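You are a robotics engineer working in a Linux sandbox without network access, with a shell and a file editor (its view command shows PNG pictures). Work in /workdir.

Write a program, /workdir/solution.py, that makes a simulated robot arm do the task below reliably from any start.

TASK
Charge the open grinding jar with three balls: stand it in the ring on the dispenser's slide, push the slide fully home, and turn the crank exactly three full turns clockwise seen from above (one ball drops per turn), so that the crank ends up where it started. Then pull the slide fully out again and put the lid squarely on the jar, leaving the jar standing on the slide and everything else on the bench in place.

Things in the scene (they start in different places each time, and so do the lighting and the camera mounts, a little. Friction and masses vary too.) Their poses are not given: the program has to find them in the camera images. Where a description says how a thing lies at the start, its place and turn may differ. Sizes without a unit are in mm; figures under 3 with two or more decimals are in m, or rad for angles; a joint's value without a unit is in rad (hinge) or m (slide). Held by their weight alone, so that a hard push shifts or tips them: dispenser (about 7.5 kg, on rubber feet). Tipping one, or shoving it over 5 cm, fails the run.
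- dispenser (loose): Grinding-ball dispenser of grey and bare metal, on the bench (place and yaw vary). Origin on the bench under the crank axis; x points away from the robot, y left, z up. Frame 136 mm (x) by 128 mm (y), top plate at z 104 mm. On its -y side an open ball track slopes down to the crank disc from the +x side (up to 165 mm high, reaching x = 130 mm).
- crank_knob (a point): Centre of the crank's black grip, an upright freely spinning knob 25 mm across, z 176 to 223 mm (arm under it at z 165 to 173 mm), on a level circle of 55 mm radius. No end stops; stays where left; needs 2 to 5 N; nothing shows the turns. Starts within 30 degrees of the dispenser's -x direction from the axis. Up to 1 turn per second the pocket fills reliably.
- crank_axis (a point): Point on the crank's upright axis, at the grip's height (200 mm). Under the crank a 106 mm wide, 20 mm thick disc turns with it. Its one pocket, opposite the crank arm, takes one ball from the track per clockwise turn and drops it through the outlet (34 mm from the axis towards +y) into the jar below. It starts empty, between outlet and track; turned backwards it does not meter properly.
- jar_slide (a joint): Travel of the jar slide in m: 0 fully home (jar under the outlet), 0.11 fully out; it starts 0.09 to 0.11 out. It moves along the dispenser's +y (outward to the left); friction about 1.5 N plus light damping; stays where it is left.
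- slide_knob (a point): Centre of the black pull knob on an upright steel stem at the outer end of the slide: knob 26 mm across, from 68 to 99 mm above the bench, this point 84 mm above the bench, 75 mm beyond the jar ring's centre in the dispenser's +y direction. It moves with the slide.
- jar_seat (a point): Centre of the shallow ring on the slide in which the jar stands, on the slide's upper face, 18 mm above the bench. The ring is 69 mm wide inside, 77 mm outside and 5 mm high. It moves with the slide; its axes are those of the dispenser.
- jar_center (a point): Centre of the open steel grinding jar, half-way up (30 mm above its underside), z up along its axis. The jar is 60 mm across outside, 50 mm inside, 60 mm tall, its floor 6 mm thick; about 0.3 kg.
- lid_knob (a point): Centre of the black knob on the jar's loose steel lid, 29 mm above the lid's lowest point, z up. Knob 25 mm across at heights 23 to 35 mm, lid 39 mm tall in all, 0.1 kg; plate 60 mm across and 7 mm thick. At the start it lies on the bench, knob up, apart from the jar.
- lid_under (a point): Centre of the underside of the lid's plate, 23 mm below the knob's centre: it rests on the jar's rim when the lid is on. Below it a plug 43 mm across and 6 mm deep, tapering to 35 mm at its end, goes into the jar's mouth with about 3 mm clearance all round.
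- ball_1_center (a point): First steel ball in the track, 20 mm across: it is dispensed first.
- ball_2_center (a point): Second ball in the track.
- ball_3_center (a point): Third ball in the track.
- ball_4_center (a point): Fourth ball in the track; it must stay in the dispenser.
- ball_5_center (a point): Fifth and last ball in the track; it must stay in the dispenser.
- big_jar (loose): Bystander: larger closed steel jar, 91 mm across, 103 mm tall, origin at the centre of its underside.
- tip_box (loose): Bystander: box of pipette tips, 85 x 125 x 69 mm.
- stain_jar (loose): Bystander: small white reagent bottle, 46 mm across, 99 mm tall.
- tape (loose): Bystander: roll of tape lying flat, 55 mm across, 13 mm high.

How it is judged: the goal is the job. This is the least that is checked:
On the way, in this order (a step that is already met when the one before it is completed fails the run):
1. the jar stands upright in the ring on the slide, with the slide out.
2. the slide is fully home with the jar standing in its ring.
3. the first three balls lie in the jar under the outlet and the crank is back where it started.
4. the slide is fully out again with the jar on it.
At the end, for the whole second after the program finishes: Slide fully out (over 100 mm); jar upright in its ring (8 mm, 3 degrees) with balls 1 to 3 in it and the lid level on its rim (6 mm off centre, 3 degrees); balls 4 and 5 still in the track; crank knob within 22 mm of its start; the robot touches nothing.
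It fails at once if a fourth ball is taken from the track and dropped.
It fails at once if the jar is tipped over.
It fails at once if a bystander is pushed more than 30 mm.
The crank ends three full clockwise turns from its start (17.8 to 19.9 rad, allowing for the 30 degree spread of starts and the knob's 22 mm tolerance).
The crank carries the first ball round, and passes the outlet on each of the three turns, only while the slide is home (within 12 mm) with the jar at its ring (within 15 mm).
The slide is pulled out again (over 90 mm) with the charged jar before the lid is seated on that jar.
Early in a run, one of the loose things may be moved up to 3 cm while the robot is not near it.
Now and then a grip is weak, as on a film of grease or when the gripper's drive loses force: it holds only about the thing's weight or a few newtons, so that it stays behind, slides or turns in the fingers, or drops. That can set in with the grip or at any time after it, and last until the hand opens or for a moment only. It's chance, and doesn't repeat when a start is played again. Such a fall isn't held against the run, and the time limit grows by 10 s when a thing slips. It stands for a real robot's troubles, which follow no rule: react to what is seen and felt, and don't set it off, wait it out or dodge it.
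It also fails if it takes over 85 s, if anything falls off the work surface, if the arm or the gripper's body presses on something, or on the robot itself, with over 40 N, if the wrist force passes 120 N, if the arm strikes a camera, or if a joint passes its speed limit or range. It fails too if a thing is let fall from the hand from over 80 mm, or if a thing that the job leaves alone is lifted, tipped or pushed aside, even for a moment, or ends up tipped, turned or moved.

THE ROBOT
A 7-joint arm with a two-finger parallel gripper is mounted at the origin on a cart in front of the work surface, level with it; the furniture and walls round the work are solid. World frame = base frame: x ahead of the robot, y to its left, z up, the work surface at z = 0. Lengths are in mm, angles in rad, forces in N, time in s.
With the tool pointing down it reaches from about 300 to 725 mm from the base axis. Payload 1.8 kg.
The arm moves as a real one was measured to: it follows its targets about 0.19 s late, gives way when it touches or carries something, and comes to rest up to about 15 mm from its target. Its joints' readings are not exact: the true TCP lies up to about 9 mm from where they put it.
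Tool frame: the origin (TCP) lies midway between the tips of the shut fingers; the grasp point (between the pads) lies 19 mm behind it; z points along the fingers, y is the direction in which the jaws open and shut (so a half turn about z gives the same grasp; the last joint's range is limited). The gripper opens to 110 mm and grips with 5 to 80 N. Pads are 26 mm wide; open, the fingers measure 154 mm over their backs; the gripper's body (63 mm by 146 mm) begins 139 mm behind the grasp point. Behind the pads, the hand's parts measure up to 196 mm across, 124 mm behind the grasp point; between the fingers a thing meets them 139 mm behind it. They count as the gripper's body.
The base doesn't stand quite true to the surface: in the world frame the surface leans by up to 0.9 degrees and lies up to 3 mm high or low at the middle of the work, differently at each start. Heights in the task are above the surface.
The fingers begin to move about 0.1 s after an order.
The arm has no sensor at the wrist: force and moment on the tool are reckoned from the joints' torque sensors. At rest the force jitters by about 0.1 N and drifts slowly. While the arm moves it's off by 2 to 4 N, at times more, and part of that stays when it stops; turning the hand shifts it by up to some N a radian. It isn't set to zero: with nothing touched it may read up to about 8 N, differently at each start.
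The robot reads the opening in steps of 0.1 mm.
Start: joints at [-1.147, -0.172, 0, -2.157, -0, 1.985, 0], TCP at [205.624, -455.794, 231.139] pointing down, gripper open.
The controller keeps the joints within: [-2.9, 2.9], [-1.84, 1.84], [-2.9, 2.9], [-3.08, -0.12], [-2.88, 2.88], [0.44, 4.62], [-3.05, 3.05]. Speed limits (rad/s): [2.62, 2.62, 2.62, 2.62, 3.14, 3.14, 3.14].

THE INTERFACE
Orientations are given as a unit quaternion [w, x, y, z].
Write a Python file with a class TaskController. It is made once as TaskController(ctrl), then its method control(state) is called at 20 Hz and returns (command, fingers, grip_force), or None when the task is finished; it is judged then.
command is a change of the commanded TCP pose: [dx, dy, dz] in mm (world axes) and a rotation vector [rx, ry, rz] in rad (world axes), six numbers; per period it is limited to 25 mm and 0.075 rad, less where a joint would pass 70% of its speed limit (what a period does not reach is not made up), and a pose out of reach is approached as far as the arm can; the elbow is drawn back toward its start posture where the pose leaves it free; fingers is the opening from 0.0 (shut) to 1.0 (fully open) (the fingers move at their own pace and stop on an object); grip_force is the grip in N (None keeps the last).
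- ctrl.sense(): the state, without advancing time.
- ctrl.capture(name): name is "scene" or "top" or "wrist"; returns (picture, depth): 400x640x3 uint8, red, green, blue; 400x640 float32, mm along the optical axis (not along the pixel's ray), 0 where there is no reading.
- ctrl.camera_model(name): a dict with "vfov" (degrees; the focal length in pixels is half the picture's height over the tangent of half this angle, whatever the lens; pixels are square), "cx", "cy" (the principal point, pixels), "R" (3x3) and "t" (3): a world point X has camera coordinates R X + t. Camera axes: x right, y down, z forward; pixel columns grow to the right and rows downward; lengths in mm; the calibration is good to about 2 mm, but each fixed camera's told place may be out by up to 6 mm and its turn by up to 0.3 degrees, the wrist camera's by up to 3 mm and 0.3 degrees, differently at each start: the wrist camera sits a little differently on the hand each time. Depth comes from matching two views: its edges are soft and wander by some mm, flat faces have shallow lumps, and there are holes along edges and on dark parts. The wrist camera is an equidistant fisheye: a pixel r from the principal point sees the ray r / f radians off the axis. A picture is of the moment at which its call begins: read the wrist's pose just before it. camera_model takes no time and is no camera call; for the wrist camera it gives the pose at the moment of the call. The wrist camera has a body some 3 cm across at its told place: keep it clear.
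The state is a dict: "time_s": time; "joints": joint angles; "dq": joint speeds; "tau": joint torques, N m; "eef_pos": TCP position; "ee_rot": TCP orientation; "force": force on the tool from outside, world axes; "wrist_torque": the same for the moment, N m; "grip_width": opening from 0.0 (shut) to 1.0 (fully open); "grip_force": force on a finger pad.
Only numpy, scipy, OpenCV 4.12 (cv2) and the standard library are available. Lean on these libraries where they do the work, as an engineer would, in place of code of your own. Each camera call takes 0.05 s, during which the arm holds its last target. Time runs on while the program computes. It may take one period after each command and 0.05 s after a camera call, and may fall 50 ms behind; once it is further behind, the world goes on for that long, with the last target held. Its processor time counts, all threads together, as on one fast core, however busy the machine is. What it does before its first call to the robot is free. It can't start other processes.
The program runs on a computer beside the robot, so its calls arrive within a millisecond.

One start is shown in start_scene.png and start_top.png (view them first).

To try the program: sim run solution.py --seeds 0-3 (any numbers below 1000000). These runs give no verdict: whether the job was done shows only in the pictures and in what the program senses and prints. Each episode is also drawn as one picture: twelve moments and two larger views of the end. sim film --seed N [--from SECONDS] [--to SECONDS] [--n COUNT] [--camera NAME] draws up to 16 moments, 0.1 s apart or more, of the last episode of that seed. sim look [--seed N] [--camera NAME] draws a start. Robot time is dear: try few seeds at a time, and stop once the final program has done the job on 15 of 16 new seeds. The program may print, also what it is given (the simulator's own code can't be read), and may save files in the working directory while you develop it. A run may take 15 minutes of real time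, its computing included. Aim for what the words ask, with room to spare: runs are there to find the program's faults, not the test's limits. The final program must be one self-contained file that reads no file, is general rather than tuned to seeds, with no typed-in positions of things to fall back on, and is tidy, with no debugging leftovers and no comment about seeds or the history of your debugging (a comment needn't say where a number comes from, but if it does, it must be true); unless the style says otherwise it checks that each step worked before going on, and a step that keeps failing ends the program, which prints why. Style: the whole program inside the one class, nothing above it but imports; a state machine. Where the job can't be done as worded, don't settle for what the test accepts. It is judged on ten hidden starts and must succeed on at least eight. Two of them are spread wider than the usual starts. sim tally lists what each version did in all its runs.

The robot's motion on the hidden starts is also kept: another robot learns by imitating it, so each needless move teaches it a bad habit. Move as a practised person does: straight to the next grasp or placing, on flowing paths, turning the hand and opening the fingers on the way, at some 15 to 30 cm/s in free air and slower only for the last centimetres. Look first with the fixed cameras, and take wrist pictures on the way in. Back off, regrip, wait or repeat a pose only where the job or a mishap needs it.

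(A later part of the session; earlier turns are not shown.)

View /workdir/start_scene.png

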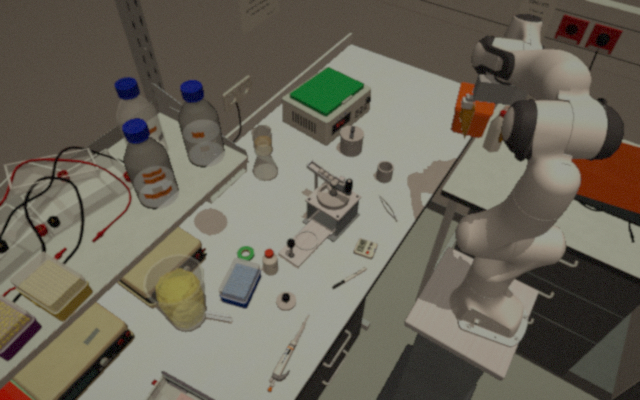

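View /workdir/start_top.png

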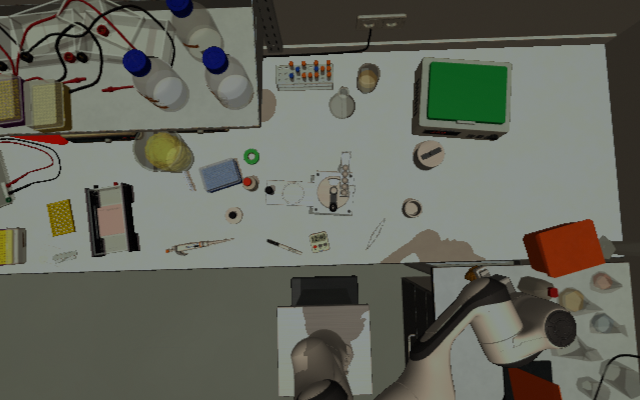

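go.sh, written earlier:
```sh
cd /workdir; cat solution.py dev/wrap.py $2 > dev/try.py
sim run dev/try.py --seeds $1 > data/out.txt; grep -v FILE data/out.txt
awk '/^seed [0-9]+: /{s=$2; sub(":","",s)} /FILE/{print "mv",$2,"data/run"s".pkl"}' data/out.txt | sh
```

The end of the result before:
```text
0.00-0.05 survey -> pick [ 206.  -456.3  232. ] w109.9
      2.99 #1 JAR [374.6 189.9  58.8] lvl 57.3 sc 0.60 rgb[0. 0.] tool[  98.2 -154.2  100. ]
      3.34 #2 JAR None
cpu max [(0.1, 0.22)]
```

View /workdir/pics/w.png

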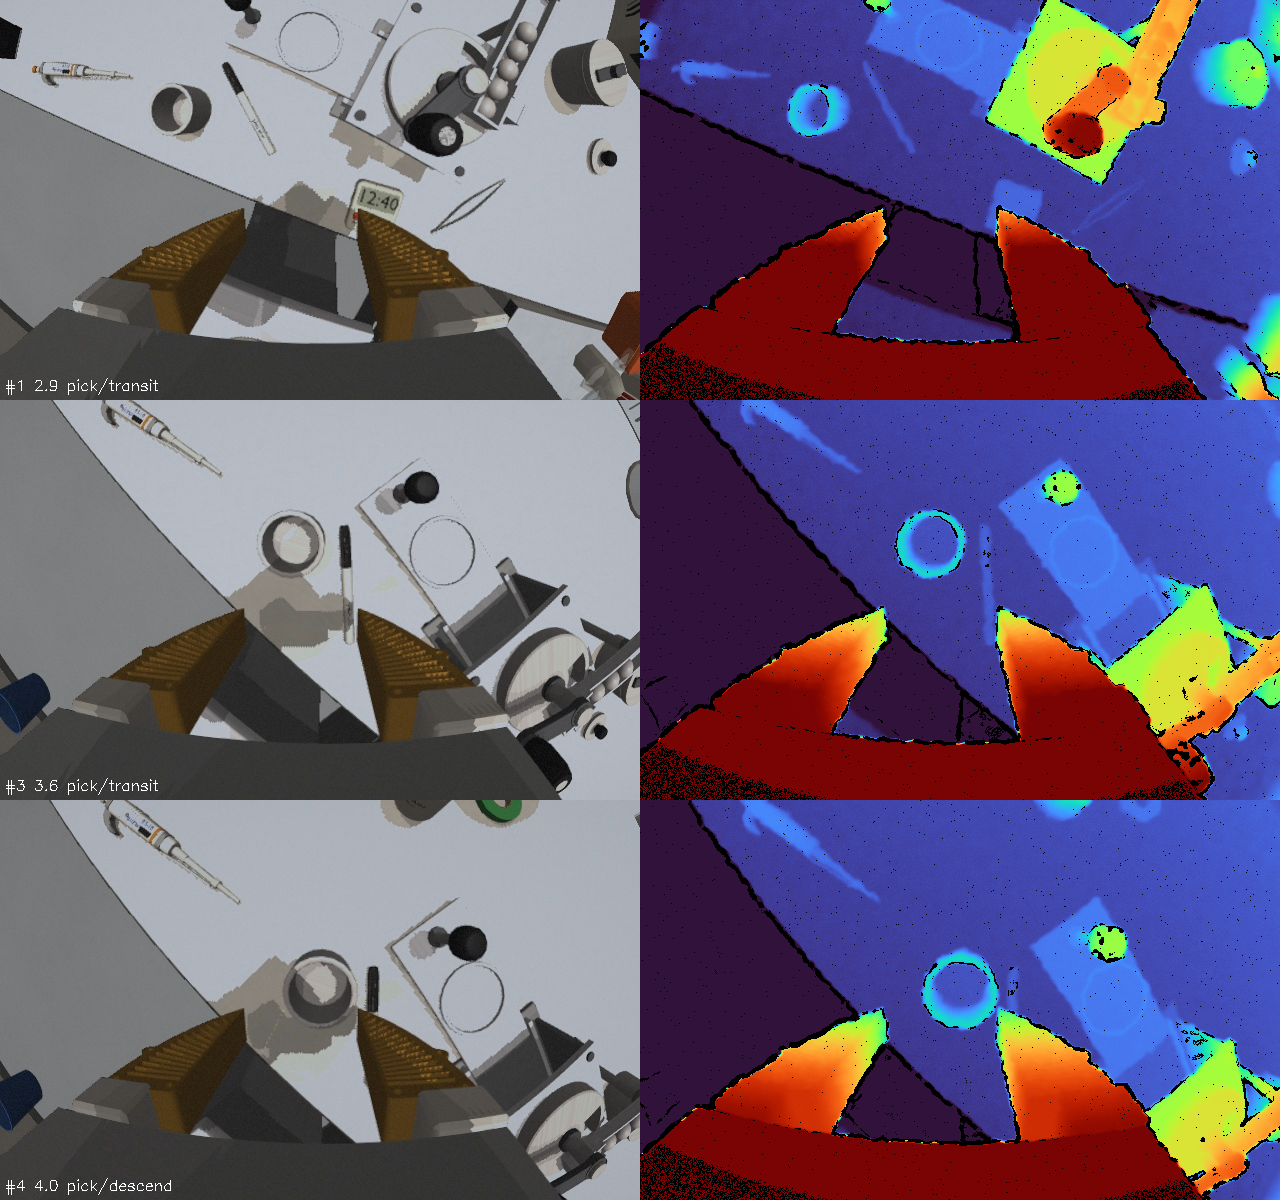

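```bash
cd /workdir && cat -n solution.py | sed -n 1,620p
```

```bash
cd /workdir && cat dev/wrap.py dev/go.sh dev/ed.py dev/show.py dev/plan.py; sim tally
```

```text
     1	from collections import Counter, deque
     2	from types import SimpleNamespace
     3	
     4	import cv2
     5	import numpy as np
     6	from scipy.ndimage import gaussian_filter1d
     7	from scipy.spatial.transform import Rotation
     8	
     9	
    10	class TaskController:
    11	    """Charges a grinding jar with three balls from the dispenser and puts its lid on.
    12	
    13	    A state machine. Each state is a generator method that yields once per control period
    14	    and returns the name of the next state:
    15	
    16	        survey > pick > seat > push_slide > turn_crank > pull_slide > pick > seat > done
    17	
    18	    `pick` and `seat` serve the jar first, then the lid; `search` finds one that was lost.
    19	    The overhead camera gives the layout, the wrist camera refines each target on the way in.
    20	    Lengths are in mm; a pose is the TCP's (x, y, z) and the hand's attitude: its yaw, and how far
    21	    it leans towards the robot (tilt) and about the jaws' axis (pitch) to keep clear of a shelf.
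    22	    """
    23	
    24	    # Round things. A face is (height, inner radius, outer radius, height tolerance) of a level
    25	    # surface; the thing's place is the centre of its first face. `edges` are the radii of that
    26	    # face's outlines, `tips` is the fingertips' height above the thing's base when gripped.
    27	    JAR = SimpleNamespace(name="jar", faces=[(60, 25, 30, 10)], edges=(25, 30), dark=False,
    28	                          tall=60, width=60, opening=86, tips=22, force=40, may_slide=7, may_stand=2.2)
    29	    LID = SimpleNamespace(name="lid", faces=[(13, 0, 30, 5), (37, 0, 12.5, 6)], edges=(30,),
    30	                          dark=False, tall=39, width=25, opening=52, tips=18, force=30, may_slide=5, may_stand=4)
    31	    SLIDE_KNOB = SimpleNamespace(faces=[(96, 0, 12.5, 8)], edges=(), dark=True,
    32	                                 tall=99, width=26, opening=54, tips=74, force=30)
    33	    CRANK_KNOB = SimpleNamespace(faces=[(220, 0, 12, 7)], edges=(), dark=True,
    34	                                 tall=223, width=25, opening=54, tips=188, force=35)
    35	    DISC = SimpleNamespace(faces=[(125, 0, 53, 6)], edges=(53,), dark=False)
    36	
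    37	    # Dispenser, in its own frame
    38	    PLATE_TOP, SLIDE_TOP, TRACK_Y = 104, 18, -34
    39	    KNOB_HOME, KNOB_TO_RING, TRAVEL = 109, 75, 110
    40	    CRANK_RADIUS, CRANK_RATE, TURNS, BALLS = 55, 3.3, 3, 5
    41	    PLUG_DEPTH = 6
    42	    WITHDRAWAL = 55                         # how far the hand rises from the lid at the end
    43	
    44	    # Robot and motion
    45	    REACH, FULL_OPENING, LAST_JOINT = (300, 725), 110, 2.7
    46	    # Upright edges (x, y, bottom, top above the TCP) of the gripper's body, the camera, the lug on
    47	    # the last link, and the wrist
    48	    UPPER_HAND = ([(x, y, 150, 238) for x in (-32, 32) for y in (-74, 0, 74)]
    49	                  + [(97, y, 200, 240) for y in (-35, 35)]
    50	                  + [(80, 40, 250, 295), (64, 64, 250, 295), (40, 80, 250, 295)]
    51	                  + [(48 * np.cos(a), 48 * np.sin(a), 238, 450) for a in np.arange(8) * np.pi / 4])
    52	    DELAY, LAG, LAG_SQUARED = 0.05, 0.185, 0.019    # the arm as a delayed second-order follower
    53	    SPEED, SINKING, ACCELERATION = 265, 95, 650
    54	    POSE_SCALE = np.array([1, 1, 1, 215, 350, 350]) # path length per unit of each pose entry
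    55	    MAP_ORIGIN, MAP_SHAPE, MAP_CELL = np.array([50.0, -750.0]), (180, 300), 5
    56	    LOW_CLUTTER = 18                        # lower things are lost in the overhead depth's noise
    57	    OVERHEAD = 280                          # higher things are shelves: the hand keeps clear of them
    58	    MAX_TRIES = 4
    59	
    60	    # The arm's links (modified DH: a, d, alpha; m) and its impedance as fitted to recorded moves:
    61	    # stiffness and damping at the flange (linear, angular) and in the joints, and joint friction.
    62	    LINKS = [(0, 0.333, 0), (0, 0, -90), (0, 0.316, 90), (0.0825, 0, 90), (-0.0825, 0.384, -90),
    63	             (0, 0, 90), (0.088, 0, 90)]
    64	    FLANGE, TOOL = 0.107, 0.3483
    65	    STIFFNESS = (410, 16, (39, 28, 66, 29, 29, 33, 12.5))
    66	    DAMPING = (36, 2, (2.3, 7.4, 4.9, 6.3, 4.8, 2.3, 1.2))
    67	    FRICTION = np.array([0.53, 0.5, 1.0, 0.65, 0.56, 0.98, 0.4])
    68	
    69	    def __init__(self, ctrl):
    70	        self.ctrl = ctrl
    71	        self.rays = {}
    72	        self.camera_bias = 0.0              # the wrist camera's mounting error along the jaws
    73	        self.relief = self.shelves = np.zeros(self.MAP_SHAPE, np.float32)
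    74	        self.bench_z = 0.0                  # the bench under the hand, as the wrist camera sees it
    75	        self.places = {}                    # jar and lid, by name
    76	        self.thing = self.JAR               # the one being handled
    77	        self.held = None                    # its place in the tool frame while it is gripped
    78	        self.skew = 0.0                     # how far the gripped jar's foot has swung out
    79	        self.gripped_width = 0.0
    80	        self.axis = self.yaw = self.knob = self.travel = None       # dispenser and slide
    81	        self.crank = self.crank_start = self.balls_left = None
    82	        self.turned = 0.0                   # the crank's clockwise angle from its start
    83	        self.jar_offset = np.zeros(3)       # the standing jar's centre from the ring's
    84	        self.tries = Counter()
    85	
    86	        state = ctrl.sense()
    87	        self.now = self.last_look = state["time_s"]
    88	        self.forces = deque(maxlen=8)
    89	        hand = self._rotation(state)
    90	        self.goal = np.r_[state["eef_pos"], hand.as_euler("xyz")[2], 0, 0]
    91	        self.home = self.goal.copy()
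    92	        self.model, self.model_rate = self.goal.copy(), np.zeros(6)
    93	        self.sent_goal, self.sent_at = self.goal.copy(), self.now
    94	        self.sent_position, self.sent_rotation = self.goal[:3].copy(), hand
    95	        self.pipeline = deque([self.goal.copy()] * round(self.DELAY / 0.01))
    96	        self.error, self.trim = np.zeros(6), np.zeros(6)
    97	        self.posture, self.drag = np.array(state["joints"]), np.zeros(7)
    98	        self.lean, self.up = np.zeros(3), np.array([0.0, 0.0, 1.0])
    99	        self.opening, self.grip_force = self.FULL_OPENING, self.JAR.force
   100	        self._stiffen()
   101	        self.steps = self._machine()
   102	
   103	    def control(self, state):
   104	        self._read(state)
   105	        if next(self.steps, "finished") == "finished":
   106	            return None
   107	        return self._servo(), self.opening / self.FULL_OPENING, self.grip_force
   108	
   109	    # ------------------------------------------------------------------ states
   110	
   111	    def _machine(self):
   112	        state = "survey"
   113	        while state not in ("done", "stopped"):
   114	            state = yield from getattr(self, "_" + state)()
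   115	        if state == "done":
   116	            print("Done: the jar is charged and closed.")
   117	
   118	    def _retry(self, state, why):
   119	        """Go to `state` after a mishap, unless that mishap keeps happening."""
   120	        self.tries[why] += 1
   121	        if self.tries[why] >= self.MAX_TRIES:
   122	            return self._stop(f"{why} ({self.MAX_TRIES} times)")
   123	        print(f"{self.now:.1f} s: {why}; trying again")
   124	        return state
   125	
   126	    @staticmethod
   127	    def _stop(why):
   128	        print(f"Stopped: {why}")
   129	        return "stopped"
   130	
   131	    def _survey(self):
   132	        view = self._look("top")
   133	        if self._spot_dispenser(view):
   134	            self.places = {"jar": self._spot_jar(view), "lid": self._spot_lid(view)}
   135	            if all(place is not None for place in self.places.values()):
   136	                self._map(view)
   137	                return "pick"
   138	        yield
   139	        return self._retry("survey", "the dispenser, the jar or the lid is not to be seen")
   140	
   141	    def _pick(self):
   142	        thing, seen, attitude = self.thing, False, self.goal[3:].copy()
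   143	
   144	        def grasp():
   145	            return self._grasp(thing, self.places[thing.name], attitude)
   146	
   147	        def watch():
   148	            nonlocal seen
   149	            if self._look_due(grasp(), 200):
   150	                place = self._find(self._look("wrist"), thing, self.places[thing.name], 20 if seen else 55,
   151	                                   [self._base(thing)])
   152	                if place is not None:
   153	                    self.places[thing.name], seen = place, True
   154	
   155	        self.opening, entry = thing.opening, thing.tall - thing.tips + 6
   156	        if self._beside(grasp()) > 12 or self.tcp[2] > grasp()[2] + entry + 50:
   157	            attitude = self._picking_attitude()
   158	            yield from self._transit(np.r_[self._raised(grasp(), entry + 6), attitude], grasp, watch)
   159	        if not seen:
   160	            self.last_look = -np.inf
   161	            watch()
   162	        if not seen:
   163	            return self._retry("search", f"the {thing.name} is not where it was")
   164	        if (yield from self._descend(grasp, entry, watch)) != "arrived":
   165	            return self._retry("search", f"the way down to the {thing.name} is blocked")
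   166	        if not (yield from self._grip(thing, self._resurvey)):
   167	            return self._retry("search", f"the fingers missed the {thing.name}")
   168	        self.held = self.hand.inv().apply(self.places[thing.name] - self.tcp) * (1, 0, 1)
   169	        self.skew = 0.0
   170	        return "seat"
   171	
   172	    def _seat(self):
   173	        thing, origin, knob_seen = self.thing, self.tcp.copy(), False
   174	        picked_at, gripped_at = self.places[thing.name], self.held[2]
   175	        attitude = self._cheapest(*self._seating_attitudes([np.degrees(self.goal[4:])]))
   176	
   177	        def seated():
   178	            return self._destination() - self._orientation(*attitude).apply(self.held + (self.skew, 0, 0))
   179	
   180	        def measure():
   181	            nonlocal knob_seen
   182	            view = self._look("wrist")
   183	            self._measure_held(view)
   184	            if self._beside(seated()) < 200 and self._measure_slide(view, 15 if knob_seen else 45):
   185	                knob_seen = True
   186	                if thing is self.JAR and self._beside(seated()) < 60:
   187	                    self._measure_ring(view)
   188	
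   189	        def watch():
   190	            if self._grip_lost():
   191	                return "dropped"
   192	            self.places[thing.name] = self.tcp + self.hand.apply(self.held)
   193	            due = self._look_due(origin, 40) or self._look_due(seated(), 170) or self.now - self.last_look > 0.6
   194	            if due and np.linalg.norm(self.tcp - origin) > 10 and np.linalg.norm(self.tcp - seated()) > 12:
   195	                measure()
   196	                if self._beside(origin) < 40 and self.held[2] - gripped_at > thing.may_slide:
   197	                    return "sliding"
   198	
   199	        outcome = yield from self._transit(np.r_[self._raised(seated(), 26), attitude], seated, watch, sinking=75)
   200	        outcome = outcome or (yield from self._descend(seated, 12, watch, press=True))
   201	        for _ in range(2):
   202	            if outcome != "touched":
   203	                break
   204	            measure()
   205	            if self.tcp[2] - seated()[2] < thing.may_stand + abs(self.skew) / 2 and self._beside(seated()) < 5:
   206	                break
   207	            print(f"{self.now:.1f} s: the {thing.name} caught on an edge; setting it down again")
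   208	            yield from self._follow([self.goal, self._raised(self.goal, 7)])
   209	            outcome = yield from self._descend(seated, 10, watch, press=True)
   210	
   211	        if outcome == "sliding":
   212	            yield from self._descend(lambda: self._raised(origin, self.held[2] - gripped_at), 0, press=True)
   213	        yield from self._release(thing)
   214	        if outcome == "sliding":
   215	            self.places[thing.name] = picked_at
   216	            return self._retry("pick", f"the {thing.name} slid in the fingers")
   217	        if outcome == "dropped":
   218	            return self._retry("search", f"the {thing.name} slipped out of the fingers")
   219	        self.places[thing.name] = self._destination()
   220	        return "push_slide" if thing is self.JAR else "withdraw"
   221	
   222	    def _search(self):
   223	        """Find the jar or the lid after a mishap: from just above, or else from overhead."""
   224	        thing, last = self.thing, self.places[self.thing.name]
   225	        self.opening = thing.opening
   226	        pose = np.r_[last[:2], 0, self.goal[3:]]
   227	        yield from self._transit(self._raised(pose, self._floor(pose[None], self._obstacles())[0] + 25))
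   228	        yield from self._wait(0.25)
   229	        view = self._look("wrist")
   230	        bases = [0, self.SLIDE_TOP, self.SLIDE_TOP + 8, self.PLATE_TOP, self.DISC.faces[0][0]]
   231	        if thing is self.LID:
   232	            bases += [self.SLIDE_TOP + self.JAR.tall - self.PLUG_DEPTH, self.SLIDE_TOP + self.JAR.tall]
   233	        place = self._find(view, thing, last, 110, bases)
   234	        if place is None:
   235	            yield from self._transit(self.home)
   236	            yield from self._wait(0.3)
   237	            place = (self._spot_jar if thing is self.JAR else self._spot_lid)(self._look("top"))
   238	            if place is None:
   239	                return self._stop(f"the {thing.name} is not standing upright anywhere in view")
   240	        self.places[thing.name] = place
   241	        self._measure_slide(view, 20)
   242	        return "done" if thing is self.LID and self._in_place(place) else "pick"
   243	
   244	    def _push_slide(self):
   245	        beside_jar = self._beside(self._destination()) < 15 and self.tcp[2] < self.SLIDE_KNOB.tips
   246	        if not (yield from self._reach_slide_knob(sideways=beside_jar)):
   247	            return self._retry("push_slide", "the slide's knob can't be reached")
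   248	        view = self._look("wrist")
   249	        place = self._find(view, self.JAR, self._destination(), 25, [self.SLIDE_TOP])
   250	        if place is not None and not self._in_place(place):
   251	            self.places["jar"] = place
   252	            return self._retry("pick", "the jar does not stand in the ring")
   253	        if not (yield from self._move_slide(0)):
   254	            return self._retry("push_slide", "the slide did not go home")
< truncated lines 255-376 >
...	            self.opening = knob.opening
   377	            return (yield from self._descend(grasp, 0)) == "arrived"
   378	        if not sideways:
   379	            self.opening = knob.opening
   380	        if self._beside(grasp()) > 8 or self.tcp[2] > knob.tall + 20:
   381	            yield from self._transit(np.r_[self._raised(grasp(), entry + 10), attitude], grasp, watch)
   382	        self.opening = knob.opening
   383	        return (yield from self._descend(grasp, entry, watch)) == "arrived"
   384	
   385	    def _move_slide(self, travel):
   386	        """Grip the knob and run the slide against the stop at `travel`; True if it got there."""
   387	        knob = self.SLIDE_KNOB
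   388	        if not (yield from self._grip(knob, self._resurvey if travel else None)):
   389	            return False
   390	        direction = self._outward(self.yaw) * (1 if travel else -1)
   391	        distance = abs(travel - self.travel)
   392	        start, knob_start, rest_force = self.goal.copy(), self.knob.copy(), self._steady_force()
   393	        self._stiffen(along=direction, integrate=False)
   394	        advance = speed = 0.0
   395	        at_stop = False
   396	        while advance < distance + 22 and not self._grip_lost() and not at_stop:
   397	            speed = min(speed + 450 * self.dt, np.clip(4 * (distance - advance), 35, 130))
   398	            advance += speed * self.dt
   399	            self.goal[:3] = start[:3] + direction * advance
   400	            yield
   401	            near_end = (self.tcp - start[:3]) @ direction > distance - 12
   402	            at_stop = (rest_force - self.force) @ direction > (7 if near_end else 18)
   403	        moved = self.tcp - start[:3]
   404	        yield from self._release(knob)
   405	        if at_stop and np.linalg.norm(moved) > 80:      # the slide has shown its true direction
   406	            self.yaw += self._wrap(np.arctan2(moved[1], moved[0]) - np.arctan2(direction[1], direction[0]))
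   407	        self.knob = knob_start + direction * (moved @ direction)
   408	        view = self._look("wrist")
   409	        seen = self._find(view, knob, self.knob, 45)
   410	        self.knob = self.knob if seen is None else seen
   411	        self.travel += (self.knob - knob_start) @ self._outward(self.yaw)
   412	        self.places["jar"] = self._ring() + self.up * self.JAR.tall
   413	        self._measure_jar_offset(view)
   414	        if at_stop and abs(travel - self.travel) < 8:
   415	            self.travel = travel
   416	        return abs(travel - self.travel) < 4
   417	
   418	    def _wind(self):
   419	        """Lead the gripped knob round to the end of its turns; False if it slips or sticks."""
   420	        radius, total = self.CRANK_RADIUS, 2 * np.pi * self.TURNS
   421	        bearing = self.crank_start - self.turned
   422	        centre = self.goal[:3] - radius * np.array([np.cos(bearing), np.sin(bearing), 0])
   423	        angle, rate, push, finish, counted = self.turned, 0.0, 0.0, np.inf, False
   424	        while self.now < finish and self._still_to_turn() > 1.5:
   425	            dt, bearing = self.dt, self.crank_start - self.turned
   426	            if not counted and self._still_to_turn() < np.pi * radius and \
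   427	                    abs(self._wrap(bearing - self.yaw + np.pi / 2)) < 0.25:
   428	                self.balls_left, counted, dt = self._count_balls(self._look("wrist")), True, 2 * dt
   429	            left = max(total - angle, 0)
   430	            rate = min(rate + (2.5 + 2 * rate) * dt, self.CRANK_RATE, np.sqrt(9 * left), 4 * left + 0.2)
   431	            angle = min(angle + rate * dt, total)
   432	            if angle == total:
   433	                finish = min(finish, self.now + 0.6)
   434	            radial = np.array([np.cos(self.crank_start - angle), np.sin(self.crank_start - angle), 0])
   435	            forward = np.array([radial[1], -radial[0], 0])
   436	            # The goal leads by the arm's lag, so that the hand itself keeps to the circle.
   437	            self.goal[:3] = centre + radius * (radial * (1 - self.LAG_SQUARED * rate ** 2) + forward * self.LAG * rate)
   438	            self._stiffen(along=forward, integrate=False)
   439	            push = np.clip(push + 2 * dt * self.error[:3] @ forward, 0, 10)
   440	            self.trim[:2] = forward[:2] * push
   441	            yield
   442	            arm = (self.tcp - centre)[:2]
   443	            centre[:2] += arm * (1 - radius / np.linalg.norm(arm)) * 2 * dt
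   444	            self.turned += self._wrap(self.crank_start - self.turned - np.arctan2(arm[1], arm[0]))
   445	            self.crank = self._on_crank_circle(self.crank_start - self.turned)
   446	            if self._grip_lost() or (angle - self.turned) * radius > 35:
   447	                break
   448	        self.trim[:2] = 0
   449	        return not self._grip_lost() and self._still_to_turn() < 35
   450	
   451	    # ------------------------------------------------------------------ geometry
   452	
   453	    @staticmethod
   454	    def _rotation(state):
   455	        return Rotation.from_quat(np.roll(state["ee_rot"], -1))
   456	
   457	    @staticmethod
   458	    def _wrap(angle):
   459	        return (angle + np.pi) % (2 * np.pi) - np.pi
   460	
   461	    @staticmethod
   462	    def _outward(yaw):
   463	        return np.array([-np.sin(yaw), np.cos(yaw), 0.0])
   464	
   465	    def _orientation(self, yaw, tilt, pitch):
   466	        return Rotation.from_rotvec(self.lean - (0, tilt, 0)) * Rotation.from_euler("xyz", [np.pi, pitch, yaw])
   467	
   468	    def _grasp(self, thing, place, attitude=(0, 0, 0)):
   469	        """Where the TCP goes to grip a thing at `place` on the lower part of the pads."""
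   470	        yaw, tilt, pitch = attitude
   471	        return place + (14 * (tilt - pitch * np.cos(yaw)), -14 * pitch * np.sin(yaw),
   472	                        thing.tips - thing.faces[0][0] + 10 * abs(pitch))
   473	
   474	    @staticmethod
   475	    def _raised(pose, height):
   476	        return np.r_[pose[:2], pose[2] + height, pose[3:]]
   477	
   478	    def _beside(self, point):
   479	        return np.linalg.norm(self.tcp[:2] - point[:2])
   480	
   481	    def _bearing(self, point):
   482	        return np.arctan2(point[1] - self.axis[1], point[0] - self.axis[0])
   483	
   484	    def _on_crank_circle(self, bearing):
   485	        rise = self.CRANK_KNOB.faces[0][0] - self.DISC.faces[0][0]
   486	        return self.axis + (self.CRANK_RADIUS * np.cos(bearing), self.CRANK_RADIUS * np.sin(bearing), rise)
   487	
   488	    def _still_to_turn(self):
   489	        return (2 * np.pi * self.TURNS - self.turned) * self.CRANK_RADIUS
   490	
   491	    def _ring(self):
   492	        along = self._outward(self.yaw)
   493	        along -= self.up * (along @ self.up)
   494	        return self.knob - along * self.KNOB_TO_RING - self.up * (self.SLIDE_KNOB.faces[0][0] - self.SLIDE_TOP)
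   495	
   496	    def _destination(self):
   497	        """The place the jar or the lid has once it is seated."""
   498	        rim = self._ring() + self.up * self.JAR.tall
   499	        if self.thing is self.JAR:
   500	            return rim
   501	        return rim + self.jar_offset + self.up * (self.LID.faces[0][0] - self.PLUG_DEPTH)
   502	
   503	    def _base(self, thing):
   504	        """Rough height above the bench of what the thing stands on."""
   505	        base = self.places[thing.name][2] - thing.faces[0][0] - self.bench_z
   506	        return base if base > 12 else 0.0
   507	
   508	    def _in_place(self, place):
   509	        miss = place - self._destination()
   510	        return np.linalg.norm(miss[:2]) < 6 and -4 < miss[2] < 2.2
   511	
   512	    # ------------------------------------------------------------------ servo
   513	
   514	    def _read(self, state):
   515	        self.dt = np.clip(state["time_s"] - self.now, 0.05, 0.1)
   516	        self.now = state["time_s"]
   517	        self.tcp, self.hand = np.array(state["eef_pos"]), self._rotation(state)
   518	        self.joints, self.force = np.array(state["joints"]), np.array(state["force"])
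   519	        self.forces.append(self.force)
   520	        self.width, self.squeeze = state["grip_width"] * self.FULL_OPENING, state["grip_force"]
   521	
   522	    def _steady_force(self):
   523	        return np.median(self.forces, axis=0)
   524	
   525	    def _stiffen(self, along=None, integrate=True):
   526	        """Correct position errors in all directions, or only vertically and `along` one."""
   527	        vertical = np.diag([0.0, 0.0, 1.0])
   528	        self.firm = np.eye(3) if along is None else vertical + np.outer(along, along)
   529	        self.integrating = self.firm if integrate else vertical
   530	
   531	    def _rest_here(self):
   532	        self.goal[:3] = self.sent_goal[:3] = self.model[:3] = self.tcp
   533	        self.pipeline = deque([self.goal.copy()] * len(self.pipeline))
   534	        self.model_rate[:3] = self.error[:3] = 0
   535	        self._stiffen(along=np.zeros(3))
   536	
   537	    def _jacobians(self):
   538	        """The Jacobians (m, rad) of the flange and of the TCP."""
   539	        frame, origin, axes, origins = np.eye(3), np.zeros(3), [], []
   540	        for (a, d, alpha), angle in zip(self.LINKS, self.joints):
   541	            origin = origin + frame[:, 0] * a
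   542	            frame = frame @ Rotation.from_euler("XZ", [np.radians(alpha), angle]).as_matrix()
   543	            origin = origin + frame[:, 2] * d
   544	            axes.append(frame[:, 2])
   545	            origins.append(origin)
   546	        return [np.vstack([np.cross(axes, origin + frame[:, 2] * length - origins).T, np.transpose(axes)])
   547	                for length in (self.FLANGE, self.TOOL)]
   548	
   549	    def _feed_forward(self, error, dt):
   550	        """The command offset that overcomes the joints' friction and evens out their lags."""
   551	        flange, jacobian = self._jacobians()
   552	        stiffness, damping = (flange.T @ np.diag([linear] * 3 + [angular] * 3) @ flange + np.diag(joints)
   553	                              for linear, angular, joints in (self.STIFFNESS, self.DAMPING))
   554	        inverse, metres = np.linalg.pinv(jacobian), np.array([1e-3] * 3 + [1] * 3)
   555	        turn = self._orientation(*self.goal[3:]) * self._orientation(*self.sent_goal[3:]).inv()
   556	        rates = inverse @ (np.r_[(self.goal - self.sent_goal)[:3], turn.as_rotvec()] * metres) / dt
   557	        elbow = 0.7 * (np.eye(7) - inverse @ jacobian) @ ((self.posture - self.joints) * [0, 1, 1, 1, 1, 1, 0])
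   558	        self.drag = np.clip(self.drag + (rates + elbow + inverse @ (error * metres)) * dt / 0.003, -1, 1)
   559	        offset = np.linalg.solve(stiffness, self.FRICTION * self.drag + damping @ rates) - 0.13 * rates
   560	        return jacobian @ offset / metres
   561	
   562	    def _servo(self):
   563	        """The command: the goal, a feed-forward, and a PID term on how far the arm is from where
   564	        its usual lag would put it."""
   565	        elapsed = max(self.now - self.sent_at, 0.05)
   566	        for _ in range(round(elapsed / 0.01)):
   567	            self.pipeline.append(self.sent_goal)
   568	            pull = self.pipeline.popleft() - self.model - self.LAG * self.model_rate
   569	            self.model_rate += 0.01 * pull / self.LAG_SQUARED
   570	            self.model += 0.01 * self.model_rate
   571	        dt = min(elapsed, 0.1)
   572	        self.lean += (np.cross([0, 0, 1], self.up) - self.lean) * 3 * dt
   573	        error = np.r_[self.model[:3] - self.tcp,
   574	                      (self._orientation(*self.model[3:]) * self.hand.inv()).as_rotvec()]
   575	        self.trim += 2.2 * dt * np.r_[self.integrating @ error[:3], error[3:]]
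   576	        self.trim = np.clip(self.trim, *np.outer([-1, 1], [14] * 3 + [0.04] * 3))
   577	        offset = self.trim + self._feed_forward(np.r_[self.firm @ error[:3], error[3:]], dt)
   578	        offset += np.r_[self.firm @ (0.45 * error + 0.05 * (error - self.error) / elapsed)[:3], 0.3 * error[3:]]
   579	        move = self.goal[:3] + offset[:3] - self.sent_position
   580	        turn = (Rotation.from_rotvec(offset[3:]) * self._orientation(*self.goal[3:]) * self.sent_rotation.inv()).as_rotvec()
   581	        move *= min(1, 24.5 / (np.linalg.norm(move) + 1e-9))
   582	        turn *= min(1, 0.074 / (np.linalg.norm(turn) + 1e-9))
   583	        self.sent_position += move
   584	        self.sent_rotation = Rotation.from_rotvec(turn) * self.sent_rotation
   585	        self.error, self.sent_goal, self.sent_at = error, self.goal.copy(), self.now
   586	        return np.r_[move, turn]
   587	
   588	    # ------------------------------------------------------------------ motion
   589	
   590	    def _wait(self, seconds):
   591	        end = self.now + seconds
   592	        while self.now < end:
   593	            yield
   594	
   595	    def _follow(self, poses, aim=None, watch=None, speed=SPEED, sinking=SINKING):
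   596	        """Move along poses with the corners rounded, shifting the path as the point `aim()` is
   597	        refined. With an aim it ends still sinking. Returns what `watch()` reports, if anything."""
   598	        self._stiffen()
   599	        poses = np.array([*poses, self._raised(poses[-1], -60)] if aim else poses) * self.POSE_SCALE
   600	        run = np.r_[0, np.cumsum(np.linalg.norm(np.diff(poses, axis=0), axis=1) + 1e-6)]
   601	        even = np.linspace(0, run[-1], max(int(run[-1] / 2), 4))
   602	        path = np.column_stack([np.interp(even, run, column) for column in poses.T])
   603	        path = gaussian_filter1d(np.pad(path, ((30, 30), (0, 0)), "reflect", reflect_type="odd"),
   604	                                 7, axis=0)[30:-60 if aim else -30]
   605	        steps = np.diff(path, axis=0)
   606	        lengths = np.linalg.norm(steps, axis=1) + 1e-6
   607	        bend = np.linalg.norm(np.diff(steps / lengths[:, None], axis=0), axis=1) / lengths[1:]
   608	        run = np.r_[0, np.cumsum(lengths)]
   609	        limit = np.r_[15, np.minimum(np.sqrt(900 / (bend + 1e-6)), speed), speed if aim else 15]
   610	        limit = np.minimum(limit, sinking + 2 * (run[-1] - run)) ** 2
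   611	        gain = 2 * self.ACCELERATION * run
   612	        speeds = np.sqrt(np.minimum(np.minimum.accumulate(limit - gain) + gain,
   613	                                    np.minimum.accumulate((limit + gain)[::-1])[::-1] - gain))
   614	        times = np.r_[0, np.cumsum(2 * lengths / (speeds[1:] + speeds[:-1]))]
   615	
   616	        planned, shift, clock = aim() if aim else None, np.zeros(6), 0.0
   617	        while clock < times[-1]:
   618	            before = self.now
   619	            report = watch() if watch else None
   620	            if report:
```

```text

import pickle, time, traceback, os
_Base = TaskController
class TaskController(_Base):
    FAULT = None
    def __init__(s, ctrl):
        s.L=[]; s.pics=[]; s.ev=[]; s.nm='?'; s.finds=[]
        class C:
            sense=staticmethod(ctrl.sense); camera_model=staticmethod(ctrl.camera_model)
            @staticmethod
            def capture(n):
                st=ctrl.sense(); m=ctrl.camera_model(n); r=ctrl.capture(n)
                s.pics.append(dict(n=n,st=st,m=m,rgb=r[0],d=r[1],state=s.nm,bias=s.camera_bias)); return r
        s.key=int(abs(ctrl.camera_model('top')['t'][0])*1000)
        super().__init__(C)
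        for n in ('survey','pick','seat','search','push_slide','turn_crank','pull_slide','withdraw','grip','release','descend','transit','wind','move_slide'):
            def mk(n,f):
                def g(*a,**k):
                    t=s.now; old=s.nm; s.nm=n if n not in('descend','transit','grip','release') else old.split('/')[0]+'/'+n
                    nm=s.nm; r=yield from f(*a,**k); s.nm=old
                    s.ev.append((t,s.now,nm,r,s.tcp.round(1),round(s.width,1))); return r
                return g
            setattr(s,'_'+n,mk(n,getattr(s,'_'+n)))
    def _find(s,view,thing,guess,reach,bases=(0,)):
        r=super()._find(view,thing,guess,reach,bases)
        nm=[k for k in ('JAR','LID','SLIDE_KNOB','CRANK_KNOB','DISC') if getattr(s,k) is thing][0]
        s.finds.append(dict(t=s.now,pic=len(s.pics)-1,nm=nm,guess=np.array(guess),reach=reach,bases=bases,r=r,dbg=getattr(s,'_dbg',None),tcp=view.tcp,hand=view.hand,plane=view.plane,state=s.nm)); return r
    def _measure_ring(s,view):
        s._dbg2=None; super()._measure_ring(view); s.ev.append((s.now,s.now,'ring',np.round(s._dbg2 or 0,1),round(np.degrees(s.yaw),2),round(s.skew,1)))
    def control(s, st):
        t0=time.process_time()
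        try: r=super().control(st)
        except Exception: traceback.print_exc(); print(traceback.format_exc()); r=None
        if r is not None and s.FAULT: r=s.FAULT(r)
        s.L.append(dict(t=s.now,tcp=s.tcp,goal=s.goal.copy(),model=s.model.copy(),err=s.error.copy(),trim=s.trim.copy(),F=s.force,w=s.width,sq=s.squeeze,nm=s.nm,cpu=time.process_time()-t0,turned=s.turned,q=st['joints'],cmd=s.sent_position.copy()))
        if r is None or s.now>84:
            fn='/workdir/data/r%d.pkl'%s.key
            for p in s.pics: p['rgb']=cv2.imencode('.jpg',p['rgb'],[1,97])[1]; p['d']=cv2.imencode('.png',np.clip(p['d']*10,0,65535).astype(np.uint16))[1]
            pickle.dump(dict(L=s.L,pics=s.pics,ev=s.ev,finds=s.finds,relief=s.relief,yaw=s.yaw,axis=s.axis),open(fn,'wb')); print('FILE',fn); return None
        return r
cd /workdir; cat solution.py dev/wrap.py $2 > dev/try.py
sim run dev/try.py --seeds $1 > data/out.txt; grep -v FILE data/out.txt
awk '/^seed [0-9]+: /{s=$2; sub(":","",s)} /FILE/{print "mv",$2,"data/run"s".pkl"}' data/out.txt | sh
s=open('/workdir/solution.py').read()
def rep(a,b):
    global s
    assert s.count(a)>=1,a
    s=s.replace(a,b)
def sec(a,b,new):
    global s
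    i=s.index(a);j=s.index(b,i);s=s[:i]+new+s[j:]
def save(): open('/workdir/solution.py','w').write(s)
from u import *; from plot import plot; import sys
np.set_printoptions(suppress=True,precision=1,linewidth=200)
d=pickle.load(open(f'/workdir/data/run{sys.argv[1]}.pkl','rb'));L=d['L']
if len(sys.argv)>3: L=[l for l in L if float(sys.argv[2])<=l['t']<=float(sys.argv[3])]
t=[l['t'] for l in L];g=lambda k:np.array([l[k] for l in L])
rows=[(e[1],'%.2f-%.2f %s -> %s %s w%s'%e) for e in d['ev']]
for f in d['finds']:
    r=f['r']
    rows.append((f['t'],'      %.2f #%d %s '%(f['t'],f['pic'],f['nm'])+('None' if r is None else '%s lvl %.1f sc %.2f rgb%s tool%s'%(r,r[2]-f['plane']@(*r[:2],1),f['dbg'][0],r[:2]-f['dbg'][3],f['hand'].T@(r-f['tcp'])))))
for a,b in sorted(rows,key=lambda r:r[0]):
    if t[0]<=a<=t[-1]:print(b)
print('cpu max',[(round(l['t'],1),round(l['cpu'],2)) for l in L if l['cpu']>.09])
P=g('tcp');V=np.linalg.norm(np.gradient(P,np.array(t)+np.arange(len(t))*1e-4,axis=0),axis=1)
plot('/workdir/pics/p.png',t,[('tcp',P),('speed',np.minimum(V,400)),('err',g('err')[:,:3]),('rot err',np.degrees(g('err')[:,3:])),('trim',g('trim')[:,:3]),('F',g('F')),('w,sq',np.c_[g('w'),g('sq')])],W=1800,H=200)
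from u import *; import sys,time
from types import SimpleNamespace
sys.path.insert(0,'/workdir'); from solution import TaskController as T
tiles=[]
for k in eval(sys.argv[1]):
    d=pickle.load(open(f'/workdir/data/top{k}.pkl','rb'))
    c=T(SimpleNamespace(sense=lambda:d['st'],camera_model=lambda n:d[n][0],capture=lambda n:d[n][1:]))
    try: next(c._survey()); print(k,'FAIL'); continue
    except StopIteration: pass
    paths=[]
    def fol(poses,aim=None,watch=None,**k):
        paths.append(np.array(poses));c.goal=np.array(poses[-1]);return None;yield
    c._follow=fol
    im=hcol(np.maximum(c._obstacles(),c.shelves),0,250,np.ones(c.MAP_SHAPE,bool))
    def go(e):
        t0=time.process_time();list(c._transit(e,lambda:0));return round(time.process_time()-t0,3)
    info=[]
    for th in (c.JAR,c.LID):
        c.thing=th;c.held=None;c.opening=th.opening
        g=c.places[th.name]+(0,0,th.tips-th.faces[0][0]);hov=c._raised(g,th.tall-th.tips+16);t0=time.process_time();y=c._picking_attitude();sa=c._cheapest(*c._seating_attitudes([np.degrees(y[1:])]));t0=round(time.process_time()-t0,3)
        a=go(np.r_[hov,y]);c.goal=np.r_[g,y];c.held=np.array([0,0,th.tips-th.faces[0][0]]);c.opening=0
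        b=go(np.r_[c._destination()+(0,0,th.tips-th.faces[0][0]+26),sa]);c.places[th.name]=c._destination()
        out=c._grasp(c.SLIDE_KNOB,c.knob)+c._outward(c.yaw)*(110-c.travel);ka=c._cheapest(*c._attitudes(c.SLIDE_KNOB,[out,c._raised(out,57)],(0,10,20,30),[(b,0) for b in range(0,21,5)],[(c.yaw+np.pi/2,0)]));c.goal=np.r_[out,ka]
        rel=lambda a:round(np.degrees(a[0]-c.yaw)-90)
        info.append('%s pick %d seat %d/%d z%s xmin %d crowd %s cpu %s'%(th.name,rel(y),rel(sa),round(np.degrees(sa[2])),[int(p[:,2].max()) for p in paths[-2:]],paths[-1][:,0].min(),[int(c._crowding(p).max()) for p in paths[-2:]],round(t0+a,2)))
    info.append((rel(ka),round(np.degrees(ka[1]))))
    print(k,info)
    S=2;im=cv2.resize(im,None,fx=S,fy=S,interpolation=cv2.INTER_NEAREST);pr=np.full((110,im.shape[1],3),255,np.uint8)
    for p,col in zip(paths,[(255,255,255),(0,0,255),(200,200,0),(255,0,255)]):
        q=((p[:,:2]-c.MAP_ORIGIN)/5+.5)*S;cv2.polylines(im,[q[:,::-1].astype(np.int32)],False,col,1)
        cv2.polylines(pr,[np.c_[im.shape[1]-q[:,1],108-p[:,2]/3].astype(np.int32)],False,col if col[1]<255 else (0,0,0),1)
    im=np.vstack([im[::-1,::-1][30:],pr])[:,60:-60].copy();cv2.putText(im,str(k),(5,20),0,.7,(255,255,255),2);tiles.append(im)
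while len(tiles)%4:tiles.append(tiles[0]*0)
cv2.imwrite('/workdir/pics/p.png',np.vstack([np.hstack(tiles[k:k+4]) for k in range(0,len(tiles),4)]))
version 1, dev/grab.py: 2 runs, on seeds 0-1; peak wrist force 0 N, highest fall 0 mm, largest shift of a thing to be left alone 0 mm
version 2, dev/id1.py: 1 runs, on seeds 0; peak wrist force 2 N, highest fall 0 mm, largest shift of a thing to be left alone 0 mm
version 3, dev/grab.py: 36 runs, on seeds 2-20,23-24,26,28,31,45,51,56,60,67,73,85,88,92,94-95,97; peak wrist force 0 N, highest fall 0 mm, largest shift of a thing to be left alone 0 mm
version 4, dev/try.py: 1 runs, on seeds 0; peak wrist force 50 N, highest fall 1 mm, largest shift of a thing to be left alone 0 mm
version 5, dev/try.py: 1 runs, on seeds 0; peak wrist force 6 N, highest fall 0 mm, largest shift of a thing to be left alone 0 mm
version 6, dev/try.py: 1 runs, on seeds 0; peak wrist force 10 N, highest fall 68 mm, largest shift of a thing to be left alone 0 mm
version 7, dev/try.py: 1 runs, on seeds 8; peak wrist force 9 N, highest fall 63 mm, largest shift of a thing to be left alone 0 mm
version 8, dev/try.py: 4 runs, on seeds 1,23,28,88; peak wrist force 32 N, highest fall 85 mm, largest shift of a thing to be left alone 0 mm
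version 9, dev/try.py: 3 runs, on seeds 15,24,88; peak wrist force 42 N, highest fall 72 mm, largest shift of a thing to be left alone 0 mm
The program as it stands hasn't run.
```

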